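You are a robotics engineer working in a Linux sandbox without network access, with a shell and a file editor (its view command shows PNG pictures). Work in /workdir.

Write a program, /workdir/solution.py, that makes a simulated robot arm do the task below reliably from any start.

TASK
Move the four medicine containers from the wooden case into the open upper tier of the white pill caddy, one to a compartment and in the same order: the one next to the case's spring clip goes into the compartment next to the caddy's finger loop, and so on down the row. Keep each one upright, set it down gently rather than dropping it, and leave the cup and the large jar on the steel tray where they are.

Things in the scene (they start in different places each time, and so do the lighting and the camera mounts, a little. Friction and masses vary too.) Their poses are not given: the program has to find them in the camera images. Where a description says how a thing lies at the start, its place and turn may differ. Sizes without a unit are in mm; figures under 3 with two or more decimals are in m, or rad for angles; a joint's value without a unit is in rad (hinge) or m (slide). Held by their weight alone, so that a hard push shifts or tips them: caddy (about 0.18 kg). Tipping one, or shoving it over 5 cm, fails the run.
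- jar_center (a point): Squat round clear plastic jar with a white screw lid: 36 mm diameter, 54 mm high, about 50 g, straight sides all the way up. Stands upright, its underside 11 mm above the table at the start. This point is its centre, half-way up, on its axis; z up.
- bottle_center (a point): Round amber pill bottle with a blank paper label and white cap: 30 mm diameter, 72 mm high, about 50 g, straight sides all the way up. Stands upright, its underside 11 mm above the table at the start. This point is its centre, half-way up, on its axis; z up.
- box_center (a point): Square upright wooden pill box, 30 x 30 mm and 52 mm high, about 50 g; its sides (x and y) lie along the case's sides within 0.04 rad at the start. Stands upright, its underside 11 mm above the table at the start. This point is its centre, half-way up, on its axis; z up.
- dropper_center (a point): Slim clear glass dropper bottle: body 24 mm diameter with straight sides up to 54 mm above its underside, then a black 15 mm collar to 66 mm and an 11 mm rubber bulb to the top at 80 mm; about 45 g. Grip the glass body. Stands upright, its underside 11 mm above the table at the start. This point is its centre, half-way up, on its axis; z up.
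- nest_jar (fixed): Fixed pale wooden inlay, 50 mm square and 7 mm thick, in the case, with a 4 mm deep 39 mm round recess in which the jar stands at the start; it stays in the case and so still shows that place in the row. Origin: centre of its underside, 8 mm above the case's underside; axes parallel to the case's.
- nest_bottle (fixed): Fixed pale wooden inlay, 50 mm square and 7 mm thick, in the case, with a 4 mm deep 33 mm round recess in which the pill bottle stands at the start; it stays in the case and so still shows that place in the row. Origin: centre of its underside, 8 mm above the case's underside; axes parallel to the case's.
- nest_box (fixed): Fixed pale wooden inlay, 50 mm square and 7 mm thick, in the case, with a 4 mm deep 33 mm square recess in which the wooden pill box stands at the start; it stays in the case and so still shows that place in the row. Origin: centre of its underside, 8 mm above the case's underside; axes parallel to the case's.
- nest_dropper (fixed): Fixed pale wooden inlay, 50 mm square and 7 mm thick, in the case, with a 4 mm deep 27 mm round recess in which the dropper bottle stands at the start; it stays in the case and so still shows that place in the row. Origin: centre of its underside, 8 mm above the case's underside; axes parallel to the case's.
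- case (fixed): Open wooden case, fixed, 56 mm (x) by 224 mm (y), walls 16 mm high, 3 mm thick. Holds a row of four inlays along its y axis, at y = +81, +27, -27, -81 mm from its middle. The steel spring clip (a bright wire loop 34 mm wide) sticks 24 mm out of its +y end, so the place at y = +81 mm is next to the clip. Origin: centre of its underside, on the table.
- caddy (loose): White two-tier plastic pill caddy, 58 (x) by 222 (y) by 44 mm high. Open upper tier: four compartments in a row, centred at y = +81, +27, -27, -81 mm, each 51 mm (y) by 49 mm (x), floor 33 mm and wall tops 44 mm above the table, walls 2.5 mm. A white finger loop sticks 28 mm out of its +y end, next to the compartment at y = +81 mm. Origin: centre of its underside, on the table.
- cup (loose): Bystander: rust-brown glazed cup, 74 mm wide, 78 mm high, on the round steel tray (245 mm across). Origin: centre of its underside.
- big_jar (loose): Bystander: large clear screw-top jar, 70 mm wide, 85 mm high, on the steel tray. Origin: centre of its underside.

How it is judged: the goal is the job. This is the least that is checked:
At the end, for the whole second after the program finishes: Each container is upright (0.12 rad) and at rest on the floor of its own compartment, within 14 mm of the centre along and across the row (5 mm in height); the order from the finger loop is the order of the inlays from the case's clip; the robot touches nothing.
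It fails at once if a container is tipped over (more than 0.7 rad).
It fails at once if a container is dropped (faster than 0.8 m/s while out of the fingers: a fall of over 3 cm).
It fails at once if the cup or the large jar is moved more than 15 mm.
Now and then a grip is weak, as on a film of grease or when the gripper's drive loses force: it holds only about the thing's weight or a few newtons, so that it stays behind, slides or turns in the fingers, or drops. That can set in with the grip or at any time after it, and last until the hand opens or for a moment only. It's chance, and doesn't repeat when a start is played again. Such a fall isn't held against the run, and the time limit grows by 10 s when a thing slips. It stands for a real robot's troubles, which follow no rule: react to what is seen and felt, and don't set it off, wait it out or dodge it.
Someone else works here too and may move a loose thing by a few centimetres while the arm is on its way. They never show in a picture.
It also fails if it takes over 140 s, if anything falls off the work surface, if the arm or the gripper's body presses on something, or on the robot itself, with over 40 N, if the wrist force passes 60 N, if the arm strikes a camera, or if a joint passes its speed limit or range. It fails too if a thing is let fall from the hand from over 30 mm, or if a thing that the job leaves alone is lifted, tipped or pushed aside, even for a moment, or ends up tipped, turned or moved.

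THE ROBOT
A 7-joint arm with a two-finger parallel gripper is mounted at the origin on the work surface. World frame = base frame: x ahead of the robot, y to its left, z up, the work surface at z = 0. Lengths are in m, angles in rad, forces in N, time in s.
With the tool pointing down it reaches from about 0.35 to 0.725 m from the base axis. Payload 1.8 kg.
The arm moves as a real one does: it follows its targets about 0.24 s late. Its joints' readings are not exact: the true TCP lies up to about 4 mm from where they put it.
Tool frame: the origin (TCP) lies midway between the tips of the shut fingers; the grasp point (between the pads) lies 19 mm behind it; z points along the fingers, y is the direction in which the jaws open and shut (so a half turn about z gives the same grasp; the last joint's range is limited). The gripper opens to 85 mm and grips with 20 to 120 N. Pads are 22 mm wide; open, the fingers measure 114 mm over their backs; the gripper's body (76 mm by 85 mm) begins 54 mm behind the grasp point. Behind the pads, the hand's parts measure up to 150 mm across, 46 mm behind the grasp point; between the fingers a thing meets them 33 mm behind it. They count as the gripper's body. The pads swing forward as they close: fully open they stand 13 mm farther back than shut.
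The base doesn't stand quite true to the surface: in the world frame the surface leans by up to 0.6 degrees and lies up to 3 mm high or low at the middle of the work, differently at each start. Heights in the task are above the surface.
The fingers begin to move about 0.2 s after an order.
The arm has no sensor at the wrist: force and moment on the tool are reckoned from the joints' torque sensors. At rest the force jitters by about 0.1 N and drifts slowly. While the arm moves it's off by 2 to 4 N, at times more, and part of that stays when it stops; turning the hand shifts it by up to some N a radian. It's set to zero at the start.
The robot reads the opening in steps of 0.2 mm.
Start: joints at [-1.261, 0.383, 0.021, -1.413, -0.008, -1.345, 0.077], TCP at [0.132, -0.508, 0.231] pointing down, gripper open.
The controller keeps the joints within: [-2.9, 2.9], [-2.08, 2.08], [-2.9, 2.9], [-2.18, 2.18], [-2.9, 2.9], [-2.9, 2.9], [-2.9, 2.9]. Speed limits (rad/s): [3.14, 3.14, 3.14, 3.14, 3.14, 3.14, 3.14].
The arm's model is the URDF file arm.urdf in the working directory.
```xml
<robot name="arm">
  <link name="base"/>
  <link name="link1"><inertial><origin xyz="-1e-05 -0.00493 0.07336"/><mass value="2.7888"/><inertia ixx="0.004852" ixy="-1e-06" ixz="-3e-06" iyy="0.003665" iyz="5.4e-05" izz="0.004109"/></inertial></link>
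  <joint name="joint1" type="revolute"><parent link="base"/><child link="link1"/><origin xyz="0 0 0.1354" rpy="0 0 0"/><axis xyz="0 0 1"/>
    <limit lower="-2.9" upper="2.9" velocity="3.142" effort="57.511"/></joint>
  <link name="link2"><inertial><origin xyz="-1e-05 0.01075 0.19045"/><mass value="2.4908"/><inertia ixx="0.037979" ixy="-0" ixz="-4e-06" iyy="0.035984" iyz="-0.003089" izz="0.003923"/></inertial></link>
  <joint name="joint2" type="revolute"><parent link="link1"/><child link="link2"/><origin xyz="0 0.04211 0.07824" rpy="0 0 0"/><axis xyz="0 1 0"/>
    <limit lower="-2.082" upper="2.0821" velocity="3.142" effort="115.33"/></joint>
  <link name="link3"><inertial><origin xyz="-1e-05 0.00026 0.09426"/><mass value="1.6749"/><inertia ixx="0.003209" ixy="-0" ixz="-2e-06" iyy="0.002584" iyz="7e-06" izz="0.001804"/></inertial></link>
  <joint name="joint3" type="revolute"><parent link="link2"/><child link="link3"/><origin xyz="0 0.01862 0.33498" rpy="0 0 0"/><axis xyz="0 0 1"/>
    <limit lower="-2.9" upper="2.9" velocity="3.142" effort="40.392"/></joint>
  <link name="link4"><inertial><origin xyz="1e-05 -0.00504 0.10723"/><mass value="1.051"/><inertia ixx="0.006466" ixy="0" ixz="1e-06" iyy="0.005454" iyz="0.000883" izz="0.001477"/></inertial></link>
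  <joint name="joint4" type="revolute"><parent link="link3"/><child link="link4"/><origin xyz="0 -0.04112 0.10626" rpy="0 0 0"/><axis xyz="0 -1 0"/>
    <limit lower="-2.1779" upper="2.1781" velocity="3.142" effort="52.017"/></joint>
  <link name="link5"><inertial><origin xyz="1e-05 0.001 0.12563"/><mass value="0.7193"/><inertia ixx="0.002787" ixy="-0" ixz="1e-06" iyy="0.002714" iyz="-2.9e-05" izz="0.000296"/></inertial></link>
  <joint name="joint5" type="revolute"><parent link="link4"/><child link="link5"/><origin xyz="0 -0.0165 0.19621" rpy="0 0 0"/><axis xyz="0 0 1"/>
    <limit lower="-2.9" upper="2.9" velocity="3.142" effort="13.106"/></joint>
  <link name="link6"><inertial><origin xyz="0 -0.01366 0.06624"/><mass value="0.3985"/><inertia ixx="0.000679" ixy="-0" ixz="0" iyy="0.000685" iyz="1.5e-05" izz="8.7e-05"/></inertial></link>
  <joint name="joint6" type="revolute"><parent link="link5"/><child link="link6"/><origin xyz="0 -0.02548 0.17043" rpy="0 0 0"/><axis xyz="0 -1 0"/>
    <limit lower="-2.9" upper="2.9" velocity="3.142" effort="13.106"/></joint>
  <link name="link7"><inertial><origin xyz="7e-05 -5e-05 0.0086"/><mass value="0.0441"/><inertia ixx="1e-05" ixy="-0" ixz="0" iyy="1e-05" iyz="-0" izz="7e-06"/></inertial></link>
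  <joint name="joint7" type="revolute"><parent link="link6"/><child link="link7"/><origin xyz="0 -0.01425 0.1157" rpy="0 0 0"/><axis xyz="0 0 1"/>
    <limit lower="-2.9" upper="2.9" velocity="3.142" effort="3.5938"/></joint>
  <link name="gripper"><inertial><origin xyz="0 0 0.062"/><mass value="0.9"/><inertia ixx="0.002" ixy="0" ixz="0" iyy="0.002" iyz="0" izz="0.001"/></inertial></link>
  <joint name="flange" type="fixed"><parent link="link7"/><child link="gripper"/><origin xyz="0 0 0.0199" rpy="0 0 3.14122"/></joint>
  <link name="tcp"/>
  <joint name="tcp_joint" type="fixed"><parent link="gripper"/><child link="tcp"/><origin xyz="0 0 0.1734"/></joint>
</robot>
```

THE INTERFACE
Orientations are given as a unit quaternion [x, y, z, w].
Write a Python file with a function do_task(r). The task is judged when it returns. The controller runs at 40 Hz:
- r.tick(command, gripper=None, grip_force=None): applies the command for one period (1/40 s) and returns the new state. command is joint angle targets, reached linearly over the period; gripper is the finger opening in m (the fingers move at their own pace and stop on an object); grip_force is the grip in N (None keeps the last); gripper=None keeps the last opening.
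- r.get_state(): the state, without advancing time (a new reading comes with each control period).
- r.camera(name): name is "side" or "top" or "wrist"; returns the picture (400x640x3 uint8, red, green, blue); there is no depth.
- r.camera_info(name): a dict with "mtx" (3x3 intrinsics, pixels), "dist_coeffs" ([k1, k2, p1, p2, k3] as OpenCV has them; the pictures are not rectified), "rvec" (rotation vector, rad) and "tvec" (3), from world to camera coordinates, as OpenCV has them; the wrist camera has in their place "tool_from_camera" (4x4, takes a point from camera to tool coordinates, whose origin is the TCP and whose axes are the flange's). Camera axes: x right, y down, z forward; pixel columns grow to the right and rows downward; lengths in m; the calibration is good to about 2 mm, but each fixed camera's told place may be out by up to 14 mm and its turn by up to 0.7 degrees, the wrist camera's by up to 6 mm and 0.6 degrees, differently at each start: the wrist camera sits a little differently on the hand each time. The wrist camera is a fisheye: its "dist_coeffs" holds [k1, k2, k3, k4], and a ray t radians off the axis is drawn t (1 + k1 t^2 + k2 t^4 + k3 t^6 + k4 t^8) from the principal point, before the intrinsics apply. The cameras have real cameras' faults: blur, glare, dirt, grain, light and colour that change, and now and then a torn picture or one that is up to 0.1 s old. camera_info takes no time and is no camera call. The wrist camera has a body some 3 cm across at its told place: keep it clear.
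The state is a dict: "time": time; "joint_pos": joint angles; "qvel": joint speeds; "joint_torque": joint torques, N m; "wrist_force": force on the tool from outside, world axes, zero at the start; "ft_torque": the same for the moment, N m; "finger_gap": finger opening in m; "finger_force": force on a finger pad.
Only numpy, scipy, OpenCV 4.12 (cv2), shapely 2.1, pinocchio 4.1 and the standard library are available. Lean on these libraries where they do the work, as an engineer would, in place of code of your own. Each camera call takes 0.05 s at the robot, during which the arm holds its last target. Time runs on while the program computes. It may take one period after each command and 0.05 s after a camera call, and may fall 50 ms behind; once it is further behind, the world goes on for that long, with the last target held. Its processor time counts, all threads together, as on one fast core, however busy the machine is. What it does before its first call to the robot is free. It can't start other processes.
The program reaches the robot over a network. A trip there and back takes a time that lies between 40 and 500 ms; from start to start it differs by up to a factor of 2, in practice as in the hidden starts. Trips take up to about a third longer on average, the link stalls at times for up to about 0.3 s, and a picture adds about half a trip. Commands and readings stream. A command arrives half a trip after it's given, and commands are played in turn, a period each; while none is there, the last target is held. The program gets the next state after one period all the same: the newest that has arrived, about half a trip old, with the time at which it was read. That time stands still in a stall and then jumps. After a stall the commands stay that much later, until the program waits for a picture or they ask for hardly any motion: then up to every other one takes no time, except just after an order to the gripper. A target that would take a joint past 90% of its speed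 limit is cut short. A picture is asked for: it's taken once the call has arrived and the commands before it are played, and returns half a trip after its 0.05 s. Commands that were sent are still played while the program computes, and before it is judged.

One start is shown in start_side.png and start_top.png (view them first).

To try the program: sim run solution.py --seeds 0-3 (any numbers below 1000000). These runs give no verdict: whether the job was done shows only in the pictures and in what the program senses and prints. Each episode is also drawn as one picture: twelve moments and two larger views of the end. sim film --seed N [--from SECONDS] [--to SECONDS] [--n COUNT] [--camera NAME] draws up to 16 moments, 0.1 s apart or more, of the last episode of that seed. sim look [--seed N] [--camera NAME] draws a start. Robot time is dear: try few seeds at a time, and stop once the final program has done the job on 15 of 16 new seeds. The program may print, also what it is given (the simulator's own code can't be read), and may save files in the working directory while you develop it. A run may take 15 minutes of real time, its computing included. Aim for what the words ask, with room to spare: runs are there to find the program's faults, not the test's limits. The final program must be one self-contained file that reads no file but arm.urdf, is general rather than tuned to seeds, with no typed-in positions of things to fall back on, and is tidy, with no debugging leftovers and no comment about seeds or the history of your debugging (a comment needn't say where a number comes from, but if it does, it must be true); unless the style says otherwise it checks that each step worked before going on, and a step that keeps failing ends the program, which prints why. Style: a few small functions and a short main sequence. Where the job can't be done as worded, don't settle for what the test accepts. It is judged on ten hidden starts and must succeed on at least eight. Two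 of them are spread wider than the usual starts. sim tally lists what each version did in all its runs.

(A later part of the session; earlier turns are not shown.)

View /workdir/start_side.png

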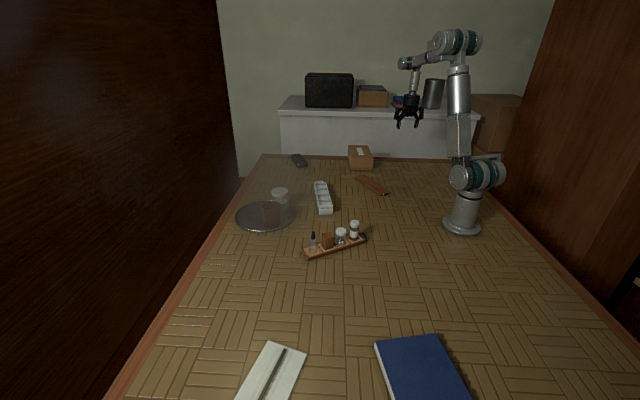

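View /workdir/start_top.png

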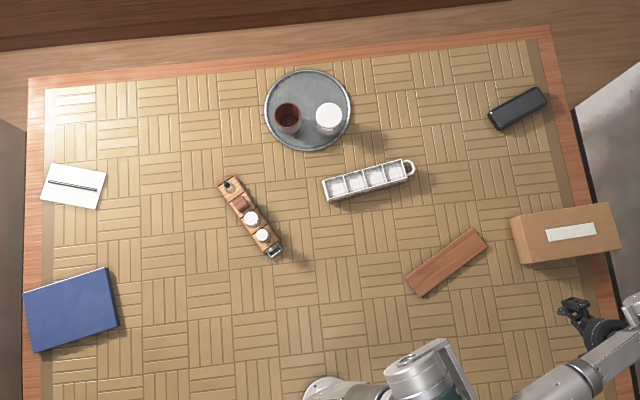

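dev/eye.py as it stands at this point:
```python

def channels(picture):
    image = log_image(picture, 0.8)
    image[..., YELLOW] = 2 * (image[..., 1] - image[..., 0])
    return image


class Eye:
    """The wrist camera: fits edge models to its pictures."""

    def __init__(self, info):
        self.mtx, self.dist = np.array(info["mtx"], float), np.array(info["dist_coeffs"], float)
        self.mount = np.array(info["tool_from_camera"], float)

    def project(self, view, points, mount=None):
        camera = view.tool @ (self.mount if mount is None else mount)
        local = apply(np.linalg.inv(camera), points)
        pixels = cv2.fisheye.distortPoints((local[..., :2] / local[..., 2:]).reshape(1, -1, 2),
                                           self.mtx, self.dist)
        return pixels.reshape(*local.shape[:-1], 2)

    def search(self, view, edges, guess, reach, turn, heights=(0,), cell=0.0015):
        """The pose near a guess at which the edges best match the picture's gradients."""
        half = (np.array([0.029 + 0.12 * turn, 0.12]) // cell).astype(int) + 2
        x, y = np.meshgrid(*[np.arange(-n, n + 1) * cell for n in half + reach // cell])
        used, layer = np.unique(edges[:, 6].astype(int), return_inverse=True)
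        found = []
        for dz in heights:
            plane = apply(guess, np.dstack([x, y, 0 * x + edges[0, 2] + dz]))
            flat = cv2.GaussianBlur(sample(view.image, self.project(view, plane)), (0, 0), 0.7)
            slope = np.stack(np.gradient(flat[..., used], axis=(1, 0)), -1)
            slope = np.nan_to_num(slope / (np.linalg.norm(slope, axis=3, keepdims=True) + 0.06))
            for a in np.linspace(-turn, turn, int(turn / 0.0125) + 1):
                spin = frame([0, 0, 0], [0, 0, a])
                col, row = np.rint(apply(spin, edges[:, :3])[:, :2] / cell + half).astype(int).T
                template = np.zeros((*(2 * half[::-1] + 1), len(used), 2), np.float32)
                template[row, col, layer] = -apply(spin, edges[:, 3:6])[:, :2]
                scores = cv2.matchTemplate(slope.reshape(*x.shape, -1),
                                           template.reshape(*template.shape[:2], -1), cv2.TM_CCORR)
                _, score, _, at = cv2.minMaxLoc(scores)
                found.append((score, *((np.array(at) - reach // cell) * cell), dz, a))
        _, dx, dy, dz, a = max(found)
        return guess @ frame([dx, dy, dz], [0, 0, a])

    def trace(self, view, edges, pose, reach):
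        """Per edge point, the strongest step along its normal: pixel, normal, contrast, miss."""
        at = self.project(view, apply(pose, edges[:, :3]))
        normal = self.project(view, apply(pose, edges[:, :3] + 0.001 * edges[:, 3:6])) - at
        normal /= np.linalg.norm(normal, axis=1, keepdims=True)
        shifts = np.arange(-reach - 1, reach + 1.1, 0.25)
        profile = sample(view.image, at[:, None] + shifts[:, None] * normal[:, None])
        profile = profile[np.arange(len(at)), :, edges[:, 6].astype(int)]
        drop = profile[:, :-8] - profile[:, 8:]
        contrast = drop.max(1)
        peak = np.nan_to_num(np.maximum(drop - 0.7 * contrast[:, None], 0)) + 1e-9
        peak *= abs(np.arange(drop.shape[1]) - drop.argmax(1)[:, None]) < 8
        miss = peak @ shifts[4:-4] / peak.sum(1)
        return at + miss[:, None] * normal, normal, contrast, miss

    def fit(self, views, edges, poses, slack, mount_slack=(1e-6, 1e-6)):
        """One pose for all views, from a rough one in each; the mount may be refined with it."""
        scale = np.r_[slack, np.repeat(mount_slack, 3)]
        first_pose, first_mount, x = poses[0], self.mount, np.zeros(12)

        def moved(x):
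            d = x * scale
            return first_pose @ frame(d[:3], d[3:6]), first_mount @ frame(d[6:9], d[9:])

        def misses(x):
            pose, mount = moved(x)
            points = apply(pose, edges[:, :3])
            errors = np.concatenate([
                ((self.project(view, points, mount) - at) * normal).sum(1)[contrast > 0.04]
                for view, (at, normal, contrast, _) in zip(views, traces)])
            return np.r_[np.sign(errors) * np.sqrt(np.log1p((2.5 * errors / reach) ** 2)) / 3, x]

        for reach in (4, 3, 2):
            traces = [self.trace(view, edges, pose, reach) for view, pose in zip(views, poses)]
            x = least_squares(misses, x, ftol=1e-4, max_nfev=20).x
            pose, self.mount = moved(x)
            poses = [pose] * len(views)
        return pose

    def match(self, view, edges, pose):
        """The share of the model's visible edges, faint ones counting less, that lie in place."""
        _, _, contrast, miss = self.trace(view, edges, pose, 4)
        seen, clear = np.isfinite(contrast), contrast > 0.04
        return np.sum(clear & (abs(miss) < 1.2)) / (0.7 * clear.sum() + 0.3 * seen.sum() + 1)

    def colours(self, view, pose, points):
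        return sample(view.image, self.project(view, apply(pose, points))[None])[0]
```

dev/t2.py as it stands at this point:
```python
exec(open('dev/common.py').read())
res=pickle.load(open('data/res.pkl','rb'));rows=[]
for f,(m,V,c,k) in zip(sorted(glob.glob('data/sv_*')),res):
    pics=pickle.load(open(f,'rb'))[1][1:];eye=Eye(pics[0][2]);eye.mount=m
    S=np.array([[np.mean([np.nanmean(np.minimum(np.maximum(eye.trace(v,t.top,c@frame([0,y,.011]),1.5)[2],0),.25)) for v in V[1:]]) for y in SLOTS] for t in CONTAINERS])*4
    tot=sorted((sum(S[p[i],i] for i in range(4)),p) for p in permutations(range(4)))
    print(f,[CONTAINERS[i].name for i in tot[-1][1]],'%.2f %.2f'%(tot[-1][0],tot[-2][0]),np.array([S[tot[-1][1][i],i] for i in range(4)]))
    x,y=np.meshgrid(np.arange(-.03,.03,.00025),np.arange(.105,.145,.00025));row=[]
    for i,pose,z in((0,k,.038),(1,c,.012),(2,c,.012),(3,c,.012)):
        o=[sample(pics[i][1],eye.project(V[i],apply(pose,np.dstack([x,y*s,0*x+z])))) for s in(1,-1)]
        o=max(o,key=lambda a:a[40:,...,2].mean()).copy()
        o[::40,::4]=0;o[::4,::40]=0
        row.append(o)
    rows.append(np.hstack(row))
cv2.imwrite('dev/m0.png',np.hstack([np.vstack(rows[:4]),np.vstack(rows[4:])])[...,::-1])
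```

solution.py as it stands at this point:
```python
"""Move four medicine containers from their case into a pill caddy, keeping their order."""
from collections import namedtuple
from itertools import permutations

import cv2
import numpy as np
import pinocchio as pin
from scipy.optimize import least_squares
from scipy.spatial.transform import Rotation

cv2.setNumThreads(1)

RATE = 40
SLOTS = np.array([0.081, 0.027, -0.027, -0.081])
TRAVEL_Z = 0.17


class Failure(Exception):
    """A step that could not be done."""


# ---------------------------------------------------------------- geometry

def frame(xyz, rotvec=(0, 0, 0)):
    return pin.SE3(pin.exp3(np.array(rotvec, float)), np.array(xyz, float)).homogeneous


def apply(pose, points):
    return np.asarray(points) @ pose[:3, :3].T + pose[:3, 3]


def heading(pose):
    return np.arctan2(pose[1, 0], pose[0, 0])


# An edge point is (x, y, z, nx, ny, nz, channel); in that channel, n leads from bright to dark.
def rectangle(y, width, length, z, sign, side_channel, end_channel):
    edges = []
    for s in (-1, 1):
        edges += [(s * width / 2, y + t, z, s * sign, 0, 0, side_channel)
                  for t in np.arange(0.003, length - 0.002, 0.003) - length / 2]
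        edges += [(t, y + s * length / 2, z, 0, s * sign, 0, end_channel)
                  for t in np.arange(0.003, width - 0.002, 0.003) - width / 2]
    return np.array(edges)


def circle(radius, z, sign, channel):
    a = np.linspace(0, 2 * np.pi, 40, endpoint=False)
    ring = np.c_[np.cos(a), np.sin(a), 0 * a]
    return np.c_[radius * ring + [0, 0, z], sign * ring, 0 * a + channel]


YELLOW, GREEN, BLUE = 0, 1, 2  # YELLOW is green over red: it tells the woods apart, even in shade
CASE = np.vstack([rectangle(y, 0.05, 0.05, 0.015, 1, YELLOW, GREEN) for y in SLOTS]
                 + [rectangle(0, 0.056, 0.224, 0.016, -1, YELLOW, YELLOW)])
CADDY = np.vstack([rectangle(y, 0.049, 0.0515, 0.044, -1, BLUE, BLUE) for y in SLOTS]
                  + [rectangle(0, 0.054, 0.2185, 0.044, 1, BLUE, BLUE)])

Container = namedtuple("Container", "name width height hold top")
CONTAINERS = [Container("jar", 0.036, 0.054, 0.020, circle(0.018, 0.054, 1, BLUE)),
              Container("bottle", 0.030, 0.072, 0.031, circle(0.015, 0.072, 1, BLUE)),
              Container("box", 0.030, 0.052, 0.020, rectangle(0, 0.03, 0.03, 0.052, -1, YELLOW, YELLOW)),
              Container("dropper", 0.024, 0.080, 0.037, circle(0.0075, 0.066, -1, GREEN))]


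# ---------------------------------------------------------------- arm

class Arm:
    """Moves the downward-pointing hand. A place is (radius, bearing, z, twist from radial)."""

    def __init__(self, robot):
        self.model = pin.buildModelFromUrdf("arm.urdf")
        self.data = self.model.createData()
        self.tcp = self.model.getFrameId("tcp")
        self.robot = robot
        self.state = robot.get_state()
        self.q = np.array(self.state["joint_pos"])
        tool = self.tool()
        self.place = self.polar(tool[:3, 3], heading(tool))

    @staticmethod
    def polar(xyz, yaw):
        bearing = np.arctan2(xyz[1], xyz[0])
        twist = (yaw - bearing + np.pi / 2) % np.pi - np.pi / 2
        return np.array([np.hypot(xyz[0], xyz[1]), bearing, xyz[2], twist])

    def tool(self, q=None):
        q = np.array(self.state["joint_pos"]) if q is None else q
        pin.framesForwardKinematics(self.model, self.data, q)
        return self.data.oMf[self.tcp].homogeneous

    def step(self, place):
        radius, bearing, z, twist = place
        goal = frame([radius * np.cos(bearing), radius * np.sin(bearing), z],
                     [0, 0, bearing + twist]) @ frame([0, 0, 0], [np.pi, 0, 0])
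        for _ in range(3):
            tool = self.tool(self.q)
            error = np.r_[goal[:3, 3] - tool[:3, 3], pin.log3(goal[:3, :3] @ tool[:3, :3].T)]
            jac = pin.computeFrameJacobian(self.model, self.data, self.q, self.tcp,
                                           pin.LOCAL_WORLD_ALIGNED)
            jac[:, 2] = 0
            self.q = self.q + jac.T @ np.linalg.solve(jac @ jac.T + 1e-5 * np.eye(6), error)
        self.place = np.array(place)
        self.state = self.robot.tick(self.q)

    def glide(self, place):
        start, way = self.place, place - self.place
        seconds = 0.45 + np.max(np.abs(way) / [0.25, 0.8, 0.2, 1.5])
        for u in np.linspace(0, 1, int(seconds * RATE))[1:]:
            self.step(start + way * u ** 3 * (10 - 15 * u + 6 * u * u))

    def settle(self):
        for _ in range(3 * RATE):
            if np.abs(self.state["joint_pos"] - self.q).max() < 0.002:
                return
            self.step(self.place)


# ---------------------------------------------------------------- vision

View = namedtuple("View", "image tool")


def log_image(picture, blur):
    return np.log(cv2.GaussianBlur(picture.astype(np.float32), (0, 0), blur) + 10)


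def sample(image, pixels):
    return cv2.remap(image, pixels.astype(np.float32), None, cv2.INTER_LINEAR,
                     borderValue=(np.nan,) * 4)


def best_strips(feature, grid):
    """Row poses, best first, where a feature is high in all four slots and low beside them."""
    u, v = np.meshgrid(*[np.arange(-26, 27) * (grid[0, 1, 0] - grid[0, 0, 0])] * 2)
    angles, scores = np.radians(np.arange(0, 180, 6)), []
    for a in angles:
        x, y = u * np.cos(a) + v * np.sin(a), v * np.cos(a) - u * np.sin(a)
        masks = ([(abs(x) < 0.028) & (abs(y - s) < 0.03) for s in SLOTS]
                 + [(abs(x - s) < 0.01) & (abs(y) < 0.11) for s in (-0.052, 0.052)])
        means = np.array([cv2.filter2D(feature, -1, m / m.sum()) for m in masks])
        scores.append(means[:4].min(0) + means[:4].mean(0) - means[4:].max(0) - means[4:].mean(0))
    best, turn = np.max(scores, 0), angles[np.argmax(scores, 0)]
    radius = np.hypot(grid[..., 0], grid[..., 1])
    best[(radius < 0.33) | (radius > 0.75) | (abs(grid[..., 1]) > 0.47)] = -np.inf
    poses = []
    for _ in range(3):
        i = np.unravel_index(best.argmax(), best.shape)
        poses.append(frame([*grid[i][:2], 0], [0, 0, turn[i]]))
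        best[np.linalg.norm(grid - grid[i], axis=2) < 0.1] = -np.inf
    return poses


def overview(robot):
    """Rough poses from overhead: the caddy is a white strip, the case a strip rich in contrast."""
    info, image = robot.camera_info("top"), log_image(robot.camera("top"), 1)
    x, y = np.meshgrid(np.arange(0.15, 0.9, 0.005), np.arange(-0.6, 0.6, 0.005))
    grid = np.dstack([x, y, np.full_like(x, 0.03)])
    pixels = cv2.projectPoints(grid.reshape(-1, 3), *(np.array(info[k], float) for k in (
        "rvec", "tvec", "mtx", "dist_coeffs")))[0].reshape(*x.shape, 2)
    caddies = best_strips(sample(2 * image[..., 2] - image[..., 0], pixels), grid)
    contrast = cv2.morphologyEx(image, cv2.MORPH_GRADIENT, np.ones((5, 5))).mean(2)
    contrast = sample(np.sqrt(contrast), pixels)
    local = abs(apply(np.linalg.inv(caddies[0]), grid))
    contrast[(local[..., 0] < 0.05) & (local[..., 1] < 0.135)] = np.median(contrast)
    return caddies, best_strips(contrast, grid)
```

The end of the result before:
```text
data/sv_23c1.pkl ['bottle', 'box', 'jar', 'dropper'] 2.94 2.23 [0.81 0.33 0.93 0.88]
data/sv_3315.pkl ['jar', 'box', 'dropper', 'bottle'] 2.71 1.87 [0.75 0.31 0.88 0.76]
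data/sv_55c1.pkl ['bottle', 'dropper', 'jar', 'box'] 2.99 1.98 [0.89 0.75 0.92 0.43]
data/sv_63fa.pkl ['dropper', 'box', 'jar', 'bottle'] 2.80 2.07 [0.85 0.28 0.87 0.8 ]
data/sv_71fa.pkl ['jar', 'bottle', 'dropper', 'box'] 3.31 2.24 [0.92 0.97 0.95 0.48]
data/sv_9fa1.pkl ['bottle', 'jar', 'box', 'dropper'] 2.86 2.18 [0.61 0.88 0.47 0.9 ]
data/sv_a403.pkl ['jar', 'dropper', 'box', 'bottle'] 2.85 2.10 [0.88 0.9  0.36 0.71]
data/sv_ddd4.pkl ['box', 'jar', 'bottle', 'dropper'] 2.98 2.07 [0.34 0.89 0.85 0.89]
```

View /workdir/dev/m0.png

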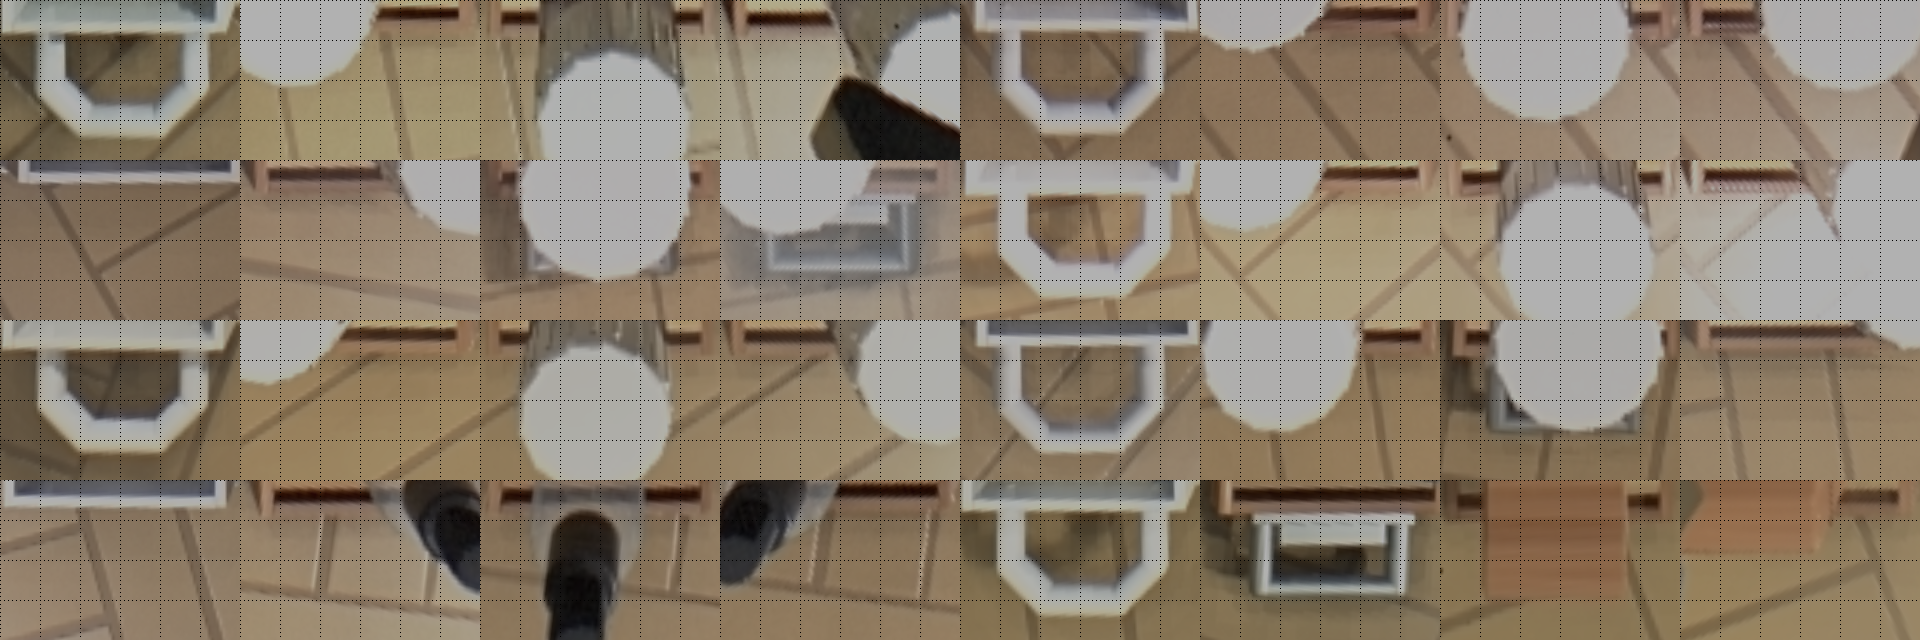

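```bash
cd /workdir; cat dev/eye.py >> solution.py; echo > dev/eye.py; python3 - <<'E'
s=open('solution.py').read()
s=s.replace('''Container = namedtuple''','''CLIP = np.array([(s * x, y, 0.012) for s in (-1, 1) for x, y in (
    (0.017, 0.120), (0.017, 0.125), (0.017, 0.130), (0.012, 0.1325), (0.004, 0.1325))])
LOOP = np.array([(s * x, y, 0.038) for s in (-1, 1) for x, y in (
    (0.0175, 0.118), (0.0175, 0.123), (0.013, 0.129), (0.008, 0.134), (0.003, 0.1345))])

Container = namedtuple''')
a=s.index("    def colours(")
s=s[:a]+'''    def hide(self, view, standing):
        """The view without the hand and without the given (container, pose) pairs."""
        image = view.image.copy()
        image[int(self.project(view, apply(view.tool, [[0.016, 0, 0.002]]))[0, 1]):] = np.nan
        for thing, pose in standing:
            rings = [circle(0.72 * thing.width, z, 1, 0)[:, :3] for z in (0, thing.height)]
            hull = cv2.convexHull(self.project(view, apply(pose, np.vstack(rings))).astype(np.int32))
            cv2.fillConvexPoly(image, hull, (np.nan,) * 3)
        return View(image, view.tool)

    def presence(self, views, thing, pose):
        """How clearly, from 0 to 1, a container's top shows where that pose puts it."""
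        contrast = np.nan_to_num([self.trace(view, thing.top, pose, 1.5)[2] for view in views])
        return np.clip(contrast / 0.25, 0, 1).mean()

    def has_handle(self, views, wire, pose):
        """Whether a loop is at the row's +y end, not at its -y end: greyer than what is round it."""
        beside = wire + 0.45 * (wire - [0, 0.116, wire[0, 2]])
        scores = []
        for end in (pose, pose @ HALF_TURN):
            step = np.concatenate([np.subtract(*sample(
                view.image, self.project(view, apply(end, [wire, beside])))) for view in views])
            greyer = step[:, BLUE] - step[:, GREEN] + step[:, YELLOW] / 2
            scores.append(np.nansum(np.clip(greyer, -0.3, 0.3)) / (np.isfinite(greyer).sum() + 2))
        print("handle", np.round(scores, 3))
        if abs(scores[0] - scores[1]) < 0.04:
            raise Failure("cannot tell the two ends of a row apart")
        return scores[0] > scores[1]


# ---------------------------------------------------------------- steps

def look(arm):
    arm.settle()
    picture = arm.robot.camera("wrist")
    arm.state = arm.robot.get_state()
    return View(channels(picture), arm.tool())


def above(pose, quarter_turns=1):
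    """The travelling place over a pose, with the jaws across its row (1) or along it (0)."""
    return Arm.polar([*pose[:2, 3], TRAVEL_Z], heading(pose) + quarter_turns * np.pi / 2)


def slot(row, index, z):
    return row @ frame([0, SLOTS[index], z])


def survey_case(arm, eye, guess):
    """Finds the case, its clip and its containers; turning the hand calibrates the camera."""
    arm.glide(above(guess, 0))
    views = [look(arm)]
    case = eye.search(views[0], CASE, guess, 0.06, 0.2, (-0.007, 0, 0.007))
    case = eye.fit(views, CASE, [case], FREE)
    if eye.match(views[0], CASE, case) < 0.3:
        raise Failure("no case where the overhead camera suggested")
    place = above(case, 0)
    for turn in (1.35, 2.7):
        arm.glide(place - [0, 0, 0, np.copysign(turn, place[3])])
        views.append(look(arm))
    poses = [eye.fit([v], CASE, [eye.search(v, CASE, case, 0.025, 0.03)], FREE) for v in views]
    case = eye.fit(views, CASE, poses, FREE, (0.004, 0.007))
    scores = np.array([[eye.presence(views, thing, slot(case, i, NEST_Z)) for i in range(4)]
                       for thing in CONTAINERS])
    kinds = max(permutations(range(4)), key=lambda p: scores[p, range(4)].sum())
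    print("scores", scores[kinds, range(4)].round(2))
    if scores[kinds, range(4)].sum() < 2:
        raise Failure("the four containers do not show in the case")
    order = [CONTAINERS[k] for k in kinds]
    standing = [(thing, slot(case, i, NEST_Z)) for i, thing in enumerate(order)]
    views = [eye.hide(view, standing) for view in views]
    case = eye.fit(views, CASE, [case] * 3, FREE, (0.004, 0.007))
    return (case, order) if eye.has_handle(views, CLIP, case) else (case @ HALF_TURN, order[::-1])


def survey_caddy(arm, eye, guess):
    """Finds the caddy and its loop from a view of its whole length."""
    arm.glide(above(guess, 0))
    view = eye.hide(look(arm), [])
    caddy = eye.search(view, CADDY, guess, 0.06, 0.3, (-0.007, 0, 0.007))
    caddy = eye.fit([view], CADDY, [caddy], FREE)
    print("caddy", caddy[:3, 3], eye.match(view, CADDY, caddy))
    if eye.match(view, CADDY, caddy) < 0.4:
        raise Failure("the caddy does not show")
    return caddy if eye.has_handle([view], LOOP, caddy) else caddy @ HALF_TURN


def pick(arm, eye, thing, pose):
    arm.grip(thing.width + 0.022, wait=False)
    place = above(pose)
    arm.glide(place)
    print("presence", eye.presence([look(arm)], thing, pose))
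    arm.rise_to(pose[2, 3] + thing.hold)
    arm.settle()
    arm.grip(0)
    print(thing.name, arm.state["finger_gap"], arm.state["finger_force"], arm.state["time"])
    look(arm)
    arm.rise_to(TRAVEL_Z)


def put(arm, eye, thing, caddy, index):
    arm.glide(above(slot(caddy, index, FLOOR_Z)))
    view = look(arm)
    held = view.tool @ frame([0, 0, thing.hold], [np.pi, 0, 0])
    view = eye.hide(view, [(thing, held)])
    new = eye.fit([view], CADDY, [caddy], FREE)
    print("check", (new - caddy)[:3, 3] * 1e3, eye.match(view, CADDY, new))
    floor = slot(caddy, index, FLOOR_Z)[2, 3] + thing.hold
    arm.rise_to(floor + 0.005)
    look(arm)
    place, forces = arm.place.copy(), []
    while place[2] > floor - 0.004:
        place[2] -= 0.004 / RATE
        arm.step(place)
        forces.append(arm.state["wrist_force"][2])
        if forces[-1] - np.median(forces[:12]) > 4:
            break
    print("touch", (arm.tool()[2, 3] - floor) * 1e3, (place[2] - floor) * 1e3, arm.state["time"])
    arm.glide(arm.polar(arm.tool()[:3, 3], heading(arm.tool())))
    arm.grip(thing.width + 0.016)
    arm.rise_to(TRAVEL_Z)


def do_task(r):
    np.set_printoptions(precision=3, suppress=True)
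    arm, eye = Arm(r), Eye(r.camera_info("wrist"))
    caddies, cases = overview(r)
    case, order = survey_case(arm, eye, cases[0])
    print([t.name for t in order], case[:3, 3])
    caddy = survey_caddy(arm, eye, caddies[0])
    for index, thing in enumerate(order):
        pick(arm, eye, thing, slot(case, index, NEST_Z))
        put(arm, eye, thing, caddy, index)
    caddy = survey_caddy(arm, eye, caddy)
'''
s=s.replace("TRAVEL_Z = 0.17\n","TRAVEL_Z = 0.17\nNEST_Z, FLOOR_Z = 0.011, 0.033\nFREE = [0.01, 0.01, 0.006, 0.006, 0.006, 0.05]\nGRIP_FORCE = 30\n")
s=s.replace("YELLOW, GREEN, BLUE =","HALF_TURN = frame([0, 0, 0], [0, 0, np.pi])\nYELLOW, GREEN, BLUE =")
s=s.replace('''    def settle(self):''','''    def rise_to(self, z):
        self.glide(np.r_[self.place[:2], z, self.place[3]])

    def grip(self, gap, wait=True):
        self.state = self.robot.tick(self.q, gap, GRIP_FORCE)
        gaps = [self.state["finger_gap"]]
        while wait and len(gaps) < 2 * RATE:
            self.step(self.place)
            gaps.append(self.state["finger_gap"])
            if abs(gaps[-1] - gaps[0]) > 0.002 and np.ptp(gaps[-8:]) < 0.0003:
                return

    def settle(self):''')
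open('solution.py','w').write(s)
E
cat > dev/run.sh <<'E'
#!/bin/bash
# usage: run.sh tag seeds
cd /workdir; cat solution.py dev/rec.py > dev/w.py; cat >> dev/w.py <<F
_do=do_task
def do_task(r):
    r=Rec(r)
    try: _do(r)
    finally: r.save('$1')
F
sim run dev/w.py --seeds $2
E
chmod +x dev/run.sh; dev/run.sh a 0-2
```

```text
seed 0: stopped at 8.11 s: the program stopped with an error, or used up its computing time (8.11 s, 0.99 s of it while the program computed)
  peaks (forces smoothed over 0.04 s; joint_speed as a share of its limit): {'wrist_N': 1.54, 'joint_speed': 0.58}
  printed:
    Traceback (most recent call last):
      File "/workdir/dev/w.py", line 427, in do_task
        try: _do(r)
             ~~~^^^
      File "/workdir/dev/w.py", line 404, in do_task
        case, order = survey_case(arm, eye, cases[0])
                      ~~~~~~~~~~~^^^^^^^^^^^^^^^^^^^^
      File "/workdir/dev/w.py", line 344, in survey_case
        raise Failure("the four containers do not show in the case")
    program.Failure: the four containers do not show in the case
    scores [0.63 0.47 0.32 0.49]
    saved a 1067
seed 1: ran (71.1 s, 1.84 s of it while the program computed)
  peaks (forces smoothed over 0.04 s; joint_speed as a share of its limit): {'wrist_N': 8.56, 'joint_speed': 0.7}
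  printed:
    scores [0.82 0.85 0.88 0.39]
    handle [0.228 0.004]
    ['bottle', 'jar', 'dropper', 'box'] [ 0.46  -0.249  0.004]
    caddy [0.597 0.31  0.002] 0.9253804614629357
    handle [0.005 0.25 ]
    presence 0.7382798
    bottle 0.029295 31.00909173488617 15.4833
    check [ 1.149 -0.204  2.288] 0.7777777777777778
    touch 0.9448844815630464 -1.8000000000001903 22.875
    presence 0.9541971
    jar 0.035185 30.4382586479187 29.7917
    check [ 0.64  -0.1    0.529] 0.7474086197490454
    touch 1.2979723882533407 -1.5000000000001956 37.0417
    presence 0.84339315
    dropper 0.022475 31.324183344841003 43.9583
    check [0.121 0.321 1.255] 0.7526881720430108
    touch 1.4809181106259783 -0.8000000000001617 50.8417
    presence 0.34241563
    box 0.029605 32.679643034935 57.7833
    check [-0.322  1.293  3.109] 0.7311226528166201
    touch 1.7890764698149235 -0.6000000000001698 64.8667
    caddy [0.596 0.311 0.002] 0.7114735658042746
    handle [0.226 0.003]
    saved a f080
seed 2: ran (64.53 s, 2.01 s of it while the program computed)
  peaks (forces smoothed over 0.04 s; joint_speed as a share of its limit): {'wrist_N': 8.96, 'joint_speed': 0.72}; upsets: ['caddy was moved 19 mm at 2.7 s']
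  printed:
    scores [0.87 0.69 0.92 0.35]
    handle [0.002 0.198]
    ['box', 'jar', 'dropper', 'bottle'] [0.588 0.07  0.003]
    caddy [ 0.542 -0.144  0.   ] 0.8832046332046333
    handle [-0.001  0.25 ]
    presence 0.4198306
    box 0.029605 32.690441608428955 15.85
    check [1.845 1.237 2.738] 0.8613861386138614
    touch 0.865860078351946 -1.5000000000001956 22.3167
    presence 0.9669153
    jar 0.035185 30.483035445213318 28.3417
    check [1.326 1.652 0.636] 0.5953031130529766
    touch 1.0293337919248247 -1.3000000000001761 34.7833
    presence 0.8076022
    dropper 0.02263 31.224489212036133 40.7
    check [1.453 1.212 0.693] 0.5787037037037037
    touch 1.0876929895836662 -1.2000000000001732 46.7
    presence 0.8446663
    bottle 0.029295 30.423227548599243 52.5667
    check [1.754 1.456 1.698] 0.6412405699916178
    touch 1.2477371739778031 -0.9000000000001646 58.5167
    caddy [ 0.542 -0.144 -0.001] 0.7547169811320755
    handle [ 0.238 -0.024]
    saved a 55c1
seed 0 drawn, picture: /workdir/pics/film_13_0.png
seed 1 drawn, picture: /workdir/pics/film_13_1.png
seed 2 drawn, picture: /workdir/pics/film_13_2.png
3 run
```

```bash
cd /workdir; cat > dev/show.py <<'E'
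import pickle,cv2,numpy as np,sys
log,pics,ex=pickle.load(open(f'data/{sys.argv[1]}.pkl','rb'))
idx=eval(sys.argv[2]) if len(sys.argv)>2 else range(len(pics)); k=float(sys.argv[3]) if len(sys.argv)>3 else .6
n=int(3/k+.01); ims=[]
for i in idx:
    im=cv2.resize(pics[i][1][...,::-1],None,fx=k,fy=k,interpolation=cv2.INTER_AREA); cv2.putText(im,'%d t=%.1f'%(i,pics[i][3]['time']),(5,20),0,.6,(0,255,255),2); ims.append(im)
while len(ims)%n: ims.append(ims[0]*0)
cv2.imwrite(sys.argv[4] if len(sys.argv)>4 else 'dev/m0.png',np.vstack([np.hstack(ims[i:i+n]) for i in range(0,len(ims),n)]))
E
python3 dev/show.py a_55c1 'range(5,22)' .75;  python3 dev/show.py a_1067 'range(1,4)' 1 dev/m1.png
```

View /workdir/dev/m0.png

View /workdir/dev/m1.png

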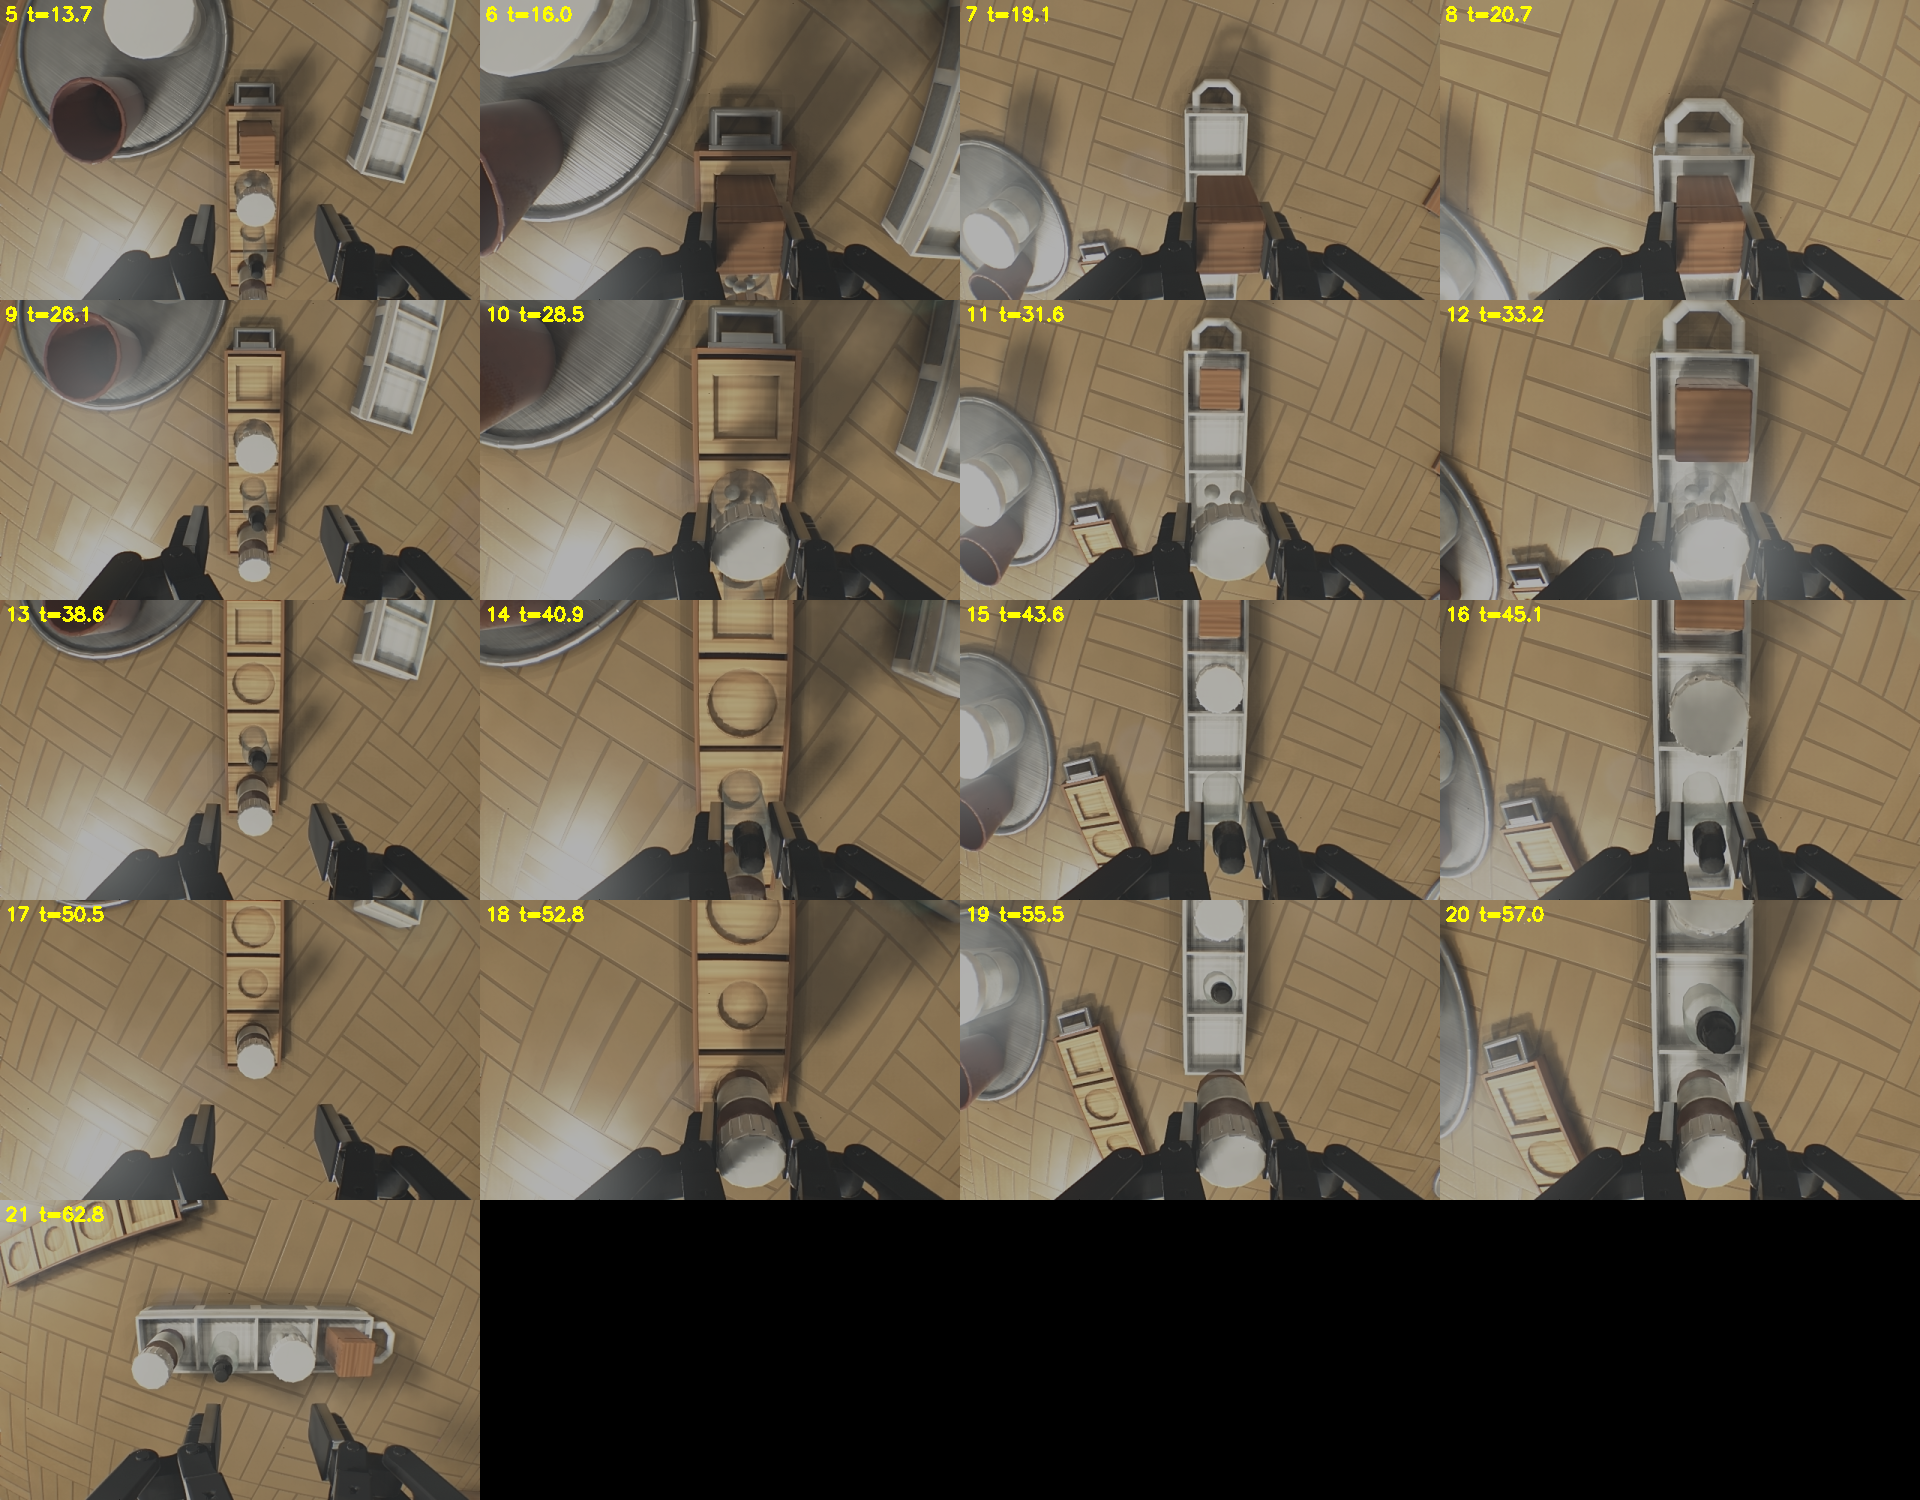

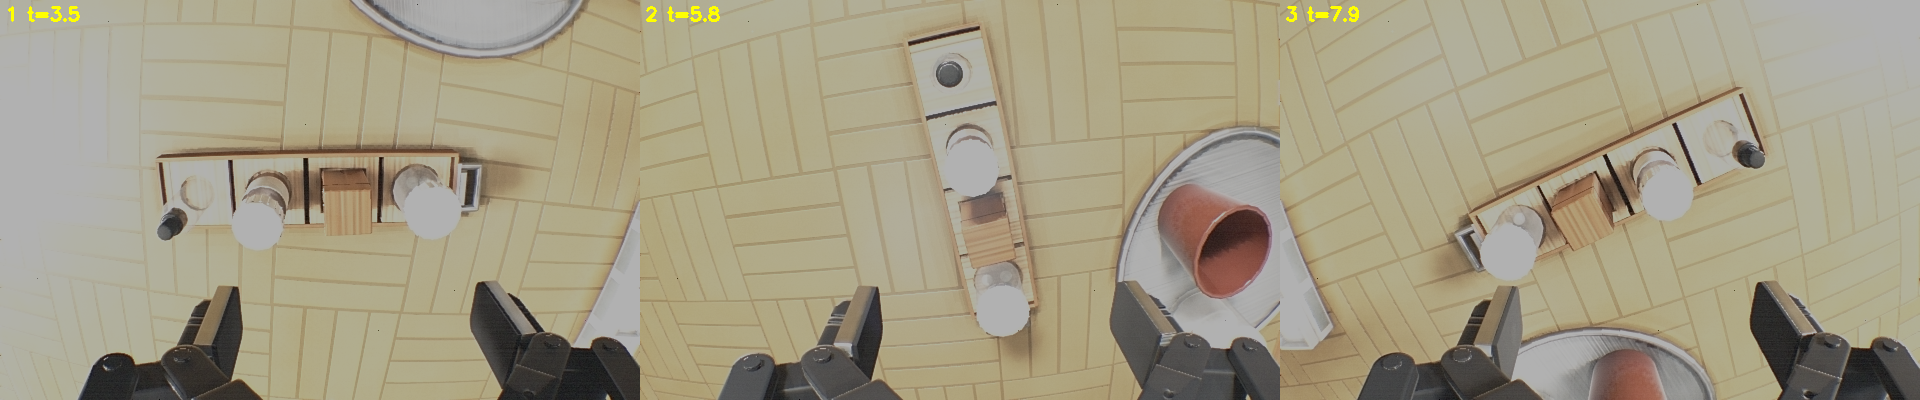

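```bash
cd /workdir; sed -i 's/.sum() < 2:/.sum() < 1.2:/' solution.py; dev/run.sh a 0,3-7 | grep -v -e presence -e drawn
```

```text
seed 0: ran (69.21 s, 1.46 s of it while the program computed)
  peaks (forces smoothed over 0.04 s; joint_speed as a share of its limit): {'wrist_N': 9.45, 'joint_speed': 0.78}
  printed:
    scores [0.63 0.48 0.33 0.49]
    handle [-0.035  0.06 ]
    ['jar', 'box', 'bottle', 'dropper'] [0.573 0.091 0.008]
    caddy [ 0.51  -0.248  0.005] 0.5668479816776409
    handle [ 0.215 -0.028]
    jar 0.035185 30.666310787200928 15.6667
    check [-2.136 -1.808  1.263] 0.4820567755757901
    touch 1.7769840065729736 -0.2000000000001445 25.2417
    box 0.02945 32.32749402523041 32.15
    check [-0.046 -0.855 11.184] 0.5579399141630902
    touch 1.7681963778285459 -0.40000000000015024 38.7583
    bottle 0.029295 30.83701729774475 44.9333
    check [-1.434 -3.053  2.934] 0.4819277108433735
    touch 1.5044250055874926 -1.2000000000001732 51.225
    dropper 0.022475 31.710081696510315 57.3667
    check [ 1.554 -2.419 10.364] 0.5526992287917738
    touch 1.6492934921862046 -0.600000000000156 63.5
    caddy [ 0.51  -0.248  0.005] 0.574750830564784
    handle [ 0.171 -0.03 ]
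    saved a 1067
seed 3: ran (64.88 s, 1.43 s of it while the program computed)
  peaks (forces smoothed over 0.04 s; joint_speed as a share of its limit): {'wrist_N': 7.68, 'joint_speed': 0.72}; upsets: ['caddy was moved 25 mm at 8.8 s']
  printed:
    scores [0.95 0.93 0.79 0.33]
    handle [0.194 0.01 ]
    ['jar', 'dropper', 'bottle', 'box'] [ 0.609 -0.149  0.004]
    caddy [0.597 0.252 0.002] 0.9279811097992916
    handle [-0.002  0.25 ]
    jar 0.035185 30.351285338401794 14.8167
    check [-0.318  1.644  3.931] 0.8048780487804879
    touch 3.1559865328106285 0.6999999999998813 20.5
    dropper 0.02232 31.688847541809082 26.7583
    check [-0.609  2.719  2.647] 0.5932203389830509
    touch -2.7291509989638696 -4.000000000000253 33.6917
    bottle 0.029295 30.717076063156128 40.2
    check [-0.571  2.752  2.264] 0.6086221470836856
    touch 2.0768622870504796 -0.30000000000014737 46.2917
    box 0.02945 32.86403775215149 52.65
    check [-0.355  2.789  2.014] 0.6159570070276974
    touch 1.7488652706540986 -0.600000000000156 59.0167
    caddy [0.597 0.252 0.002] 0.7198443579766538
    handle [ 0.234 -0.003]
    saved a f7cd
seed 4: ran (77.4 s, 1.48 s of it while the program computed)
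  peaks (forces smoothed over 0.04 s; joint_speed as a share of its limit): {'wrist_N': 8.66, 'joint_speed': 0.78}
  printed:
    scores [0.8  0.9  0.43 0.98]
    handle [0.007 0.244]
    ['dropper', 'box', 'bottle', 'jar'] [0.456 0.152 0.001]
    caddy [ 0.629 -0.246  0.   ] 0.7142857142857143
    handle [0.006 0.25 ]
    dropper 0.022785 31.429622769355774 17.55
    check [-0.097 -0.767  3.54 ] 0.85
    touch -2.4971520336544426 -4.000000000000253 25.2333
    box 0.029605 32.1055269241333 32.0
    check [0.251 0.214 1.192] 0.7164948453608248
    touch 1.1101783709991098 -1.7000000000001876 41.8333
    bottle 0.029295 30.069279670715332 48.375
    check [0.768 0.714 0.858] 0.6195060694851403
    touch 1.2197517991383577 -1.3000000000001761 55.0083
    jar 0.03534 30.181415677070618 61.6
    check [1.19  1.678 2.655] 0.692732681682958
    touch 1.3764102468504513 -1.1000000000001702 71.3917
    caddy [ 0.629 -0.246 -0.   ] 0.6441992245750074
    handle [0.25  0.008]
    saved a 6e39
seed 5: ran (68.13 s, 1.52 s of it while the program computed)
  peaks (forces smoothed over 0.04 s; joint_speed as a share of its limit): {'wrist_N': 8.19, 'joint_speed': 0.67}
  printed:
    scores [0.83 0.86 0.98 0.35]
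    handle [-0.001  0.222]
    ['box', 'dropper', 'bottle', 'jar'] [ 0.542 -0.149 -0.001]
    caddy [ 0.612  0.118 -0.001] 0.9286243516917758
    handle [0.006 0.25 ]
    box 0.029605 33.02902579307556 14.225
    check [1.23  0.096 4.273] 0.8
    touch 1.358808011486981 -1.0000000000001812 20.9083
    dropper 0.02263 31.256523728370667 27.4917
    check [0.834 0.549 1.362] 0.6265919510952623
    touch -2.632612947527868 -4.000000000000253 34.95
    bottle 0.029295 30.997483134269714 41.7667
    check [0.922 1.166 1.465] 0.6752136752136753
    touch -2.6718197144594558 -4.000000000000253 49.3583
    jar 0.035185 30.353277325630188 56.1917
    check [ 1.152 -0.025  3.747] 0.8888888888888888
    touch 3.105521517538054 0.5999999999998645 62.2583
    caddy [ 0.612  0.118 -0.001] 0.8080274623712702
    handle [0.25  0.003]
    saved a f7d9
seed 6: ran (67.06 s, 1.79 s of it while the program computed)
  peaks (forces smoothed over 0.04 s; joint_speed as a share of its limit): {'wrist_N': 8.56, 'joint_speed': 0.69}
  printed:
    scores [0.38 0.79 0.79 0.69]
    handle [0.004 0.203]
    ['jar', 'bottle', 'dropper', 'box'] [0.432 0.274 0.011]
    caddy [ 0.604 -0.124  0.007] 0.9540229885057471
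    handle [0.008 0.25 ]
    jar 0.03503 31.022039651870728 16.275
    check [ 0.231 -2.12   2.633] 0.7792207792207793
    touch 2.29273988965259 -0.40000000000015024 22.7417
    bottle 0.029295 30.47248363494873 29.025
    check [ 0.046 -2.082  2.215] 0.5220883534136547
    touch 1.984091269256541 -0.7000000000001588 35.3833
    dropper 0.02232 31.635841727256775 41.65
    check [-0.262 -2.062  1.797] 0.5485232067510548
    touch 1.8732045080245285 -0.600000000000156 48.1
    box 0.02945 33.31882953643799 54.4167
    check [-0.307 -1.645  1.844] 0.5643437366395896
    touch 1.6599823803161162 -0.7000000000001588 61.125
    caddy [ 0.604 -0.124  0.007] 0.8046301524562395
    handle [0.25  0.005]
    saved a fd5b
seed 7: ran (74.67 s, 1.82 s of it while the program computed)
  peaks (forces smoothed over 0.04 s; joint_speed as a share of its limit): {'wrist_N': 14.14, 'joint_speed': 0.76}
  printed:
    scores [0.2  0.93 0.91 0.85]
    handle [0.017 0.251]
    ['bottle', 'dropper', 'jar', 'box'] [ 0.571 -0.273  0.003]
    caddy [0.417 0.107 0.004] 0.9088060169225949
    handle [ 0.238 -0.003]
    bottle 0.029295 30.39871573448181 16.8167
    check [ 1.046 -0.291  3.358] 0.7727067329417081
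    touch -0.303793855716189 -2.4000000000002073 24.3917
    dropper 0.022475 31.647348403930664 31.2
    check [ 1.085 -0.854  3.561] 0.6902654867256637
    touch 0.2102056501794014 -2.0000000000001963 38.25
    jar 0.035185 30.720718502998352 44.9333
    check [ 1.175 -0.908  6.034] 0.8153756552125802
    touch 0.7682708826086959 -1.3000000000001761 51.8417
    box 0.029605 33.73236894607544 58.6667
    check [ 0.112 -2.02   4.063] 0.771055753262159
    touch 1.2564070012803934 -1.2000000000001871 68.575
    caddy [0.417 0.107 0.004] 0.736782902137233
    handle [ 0.183 -0.004]
    saved a d2d2
6 run
```

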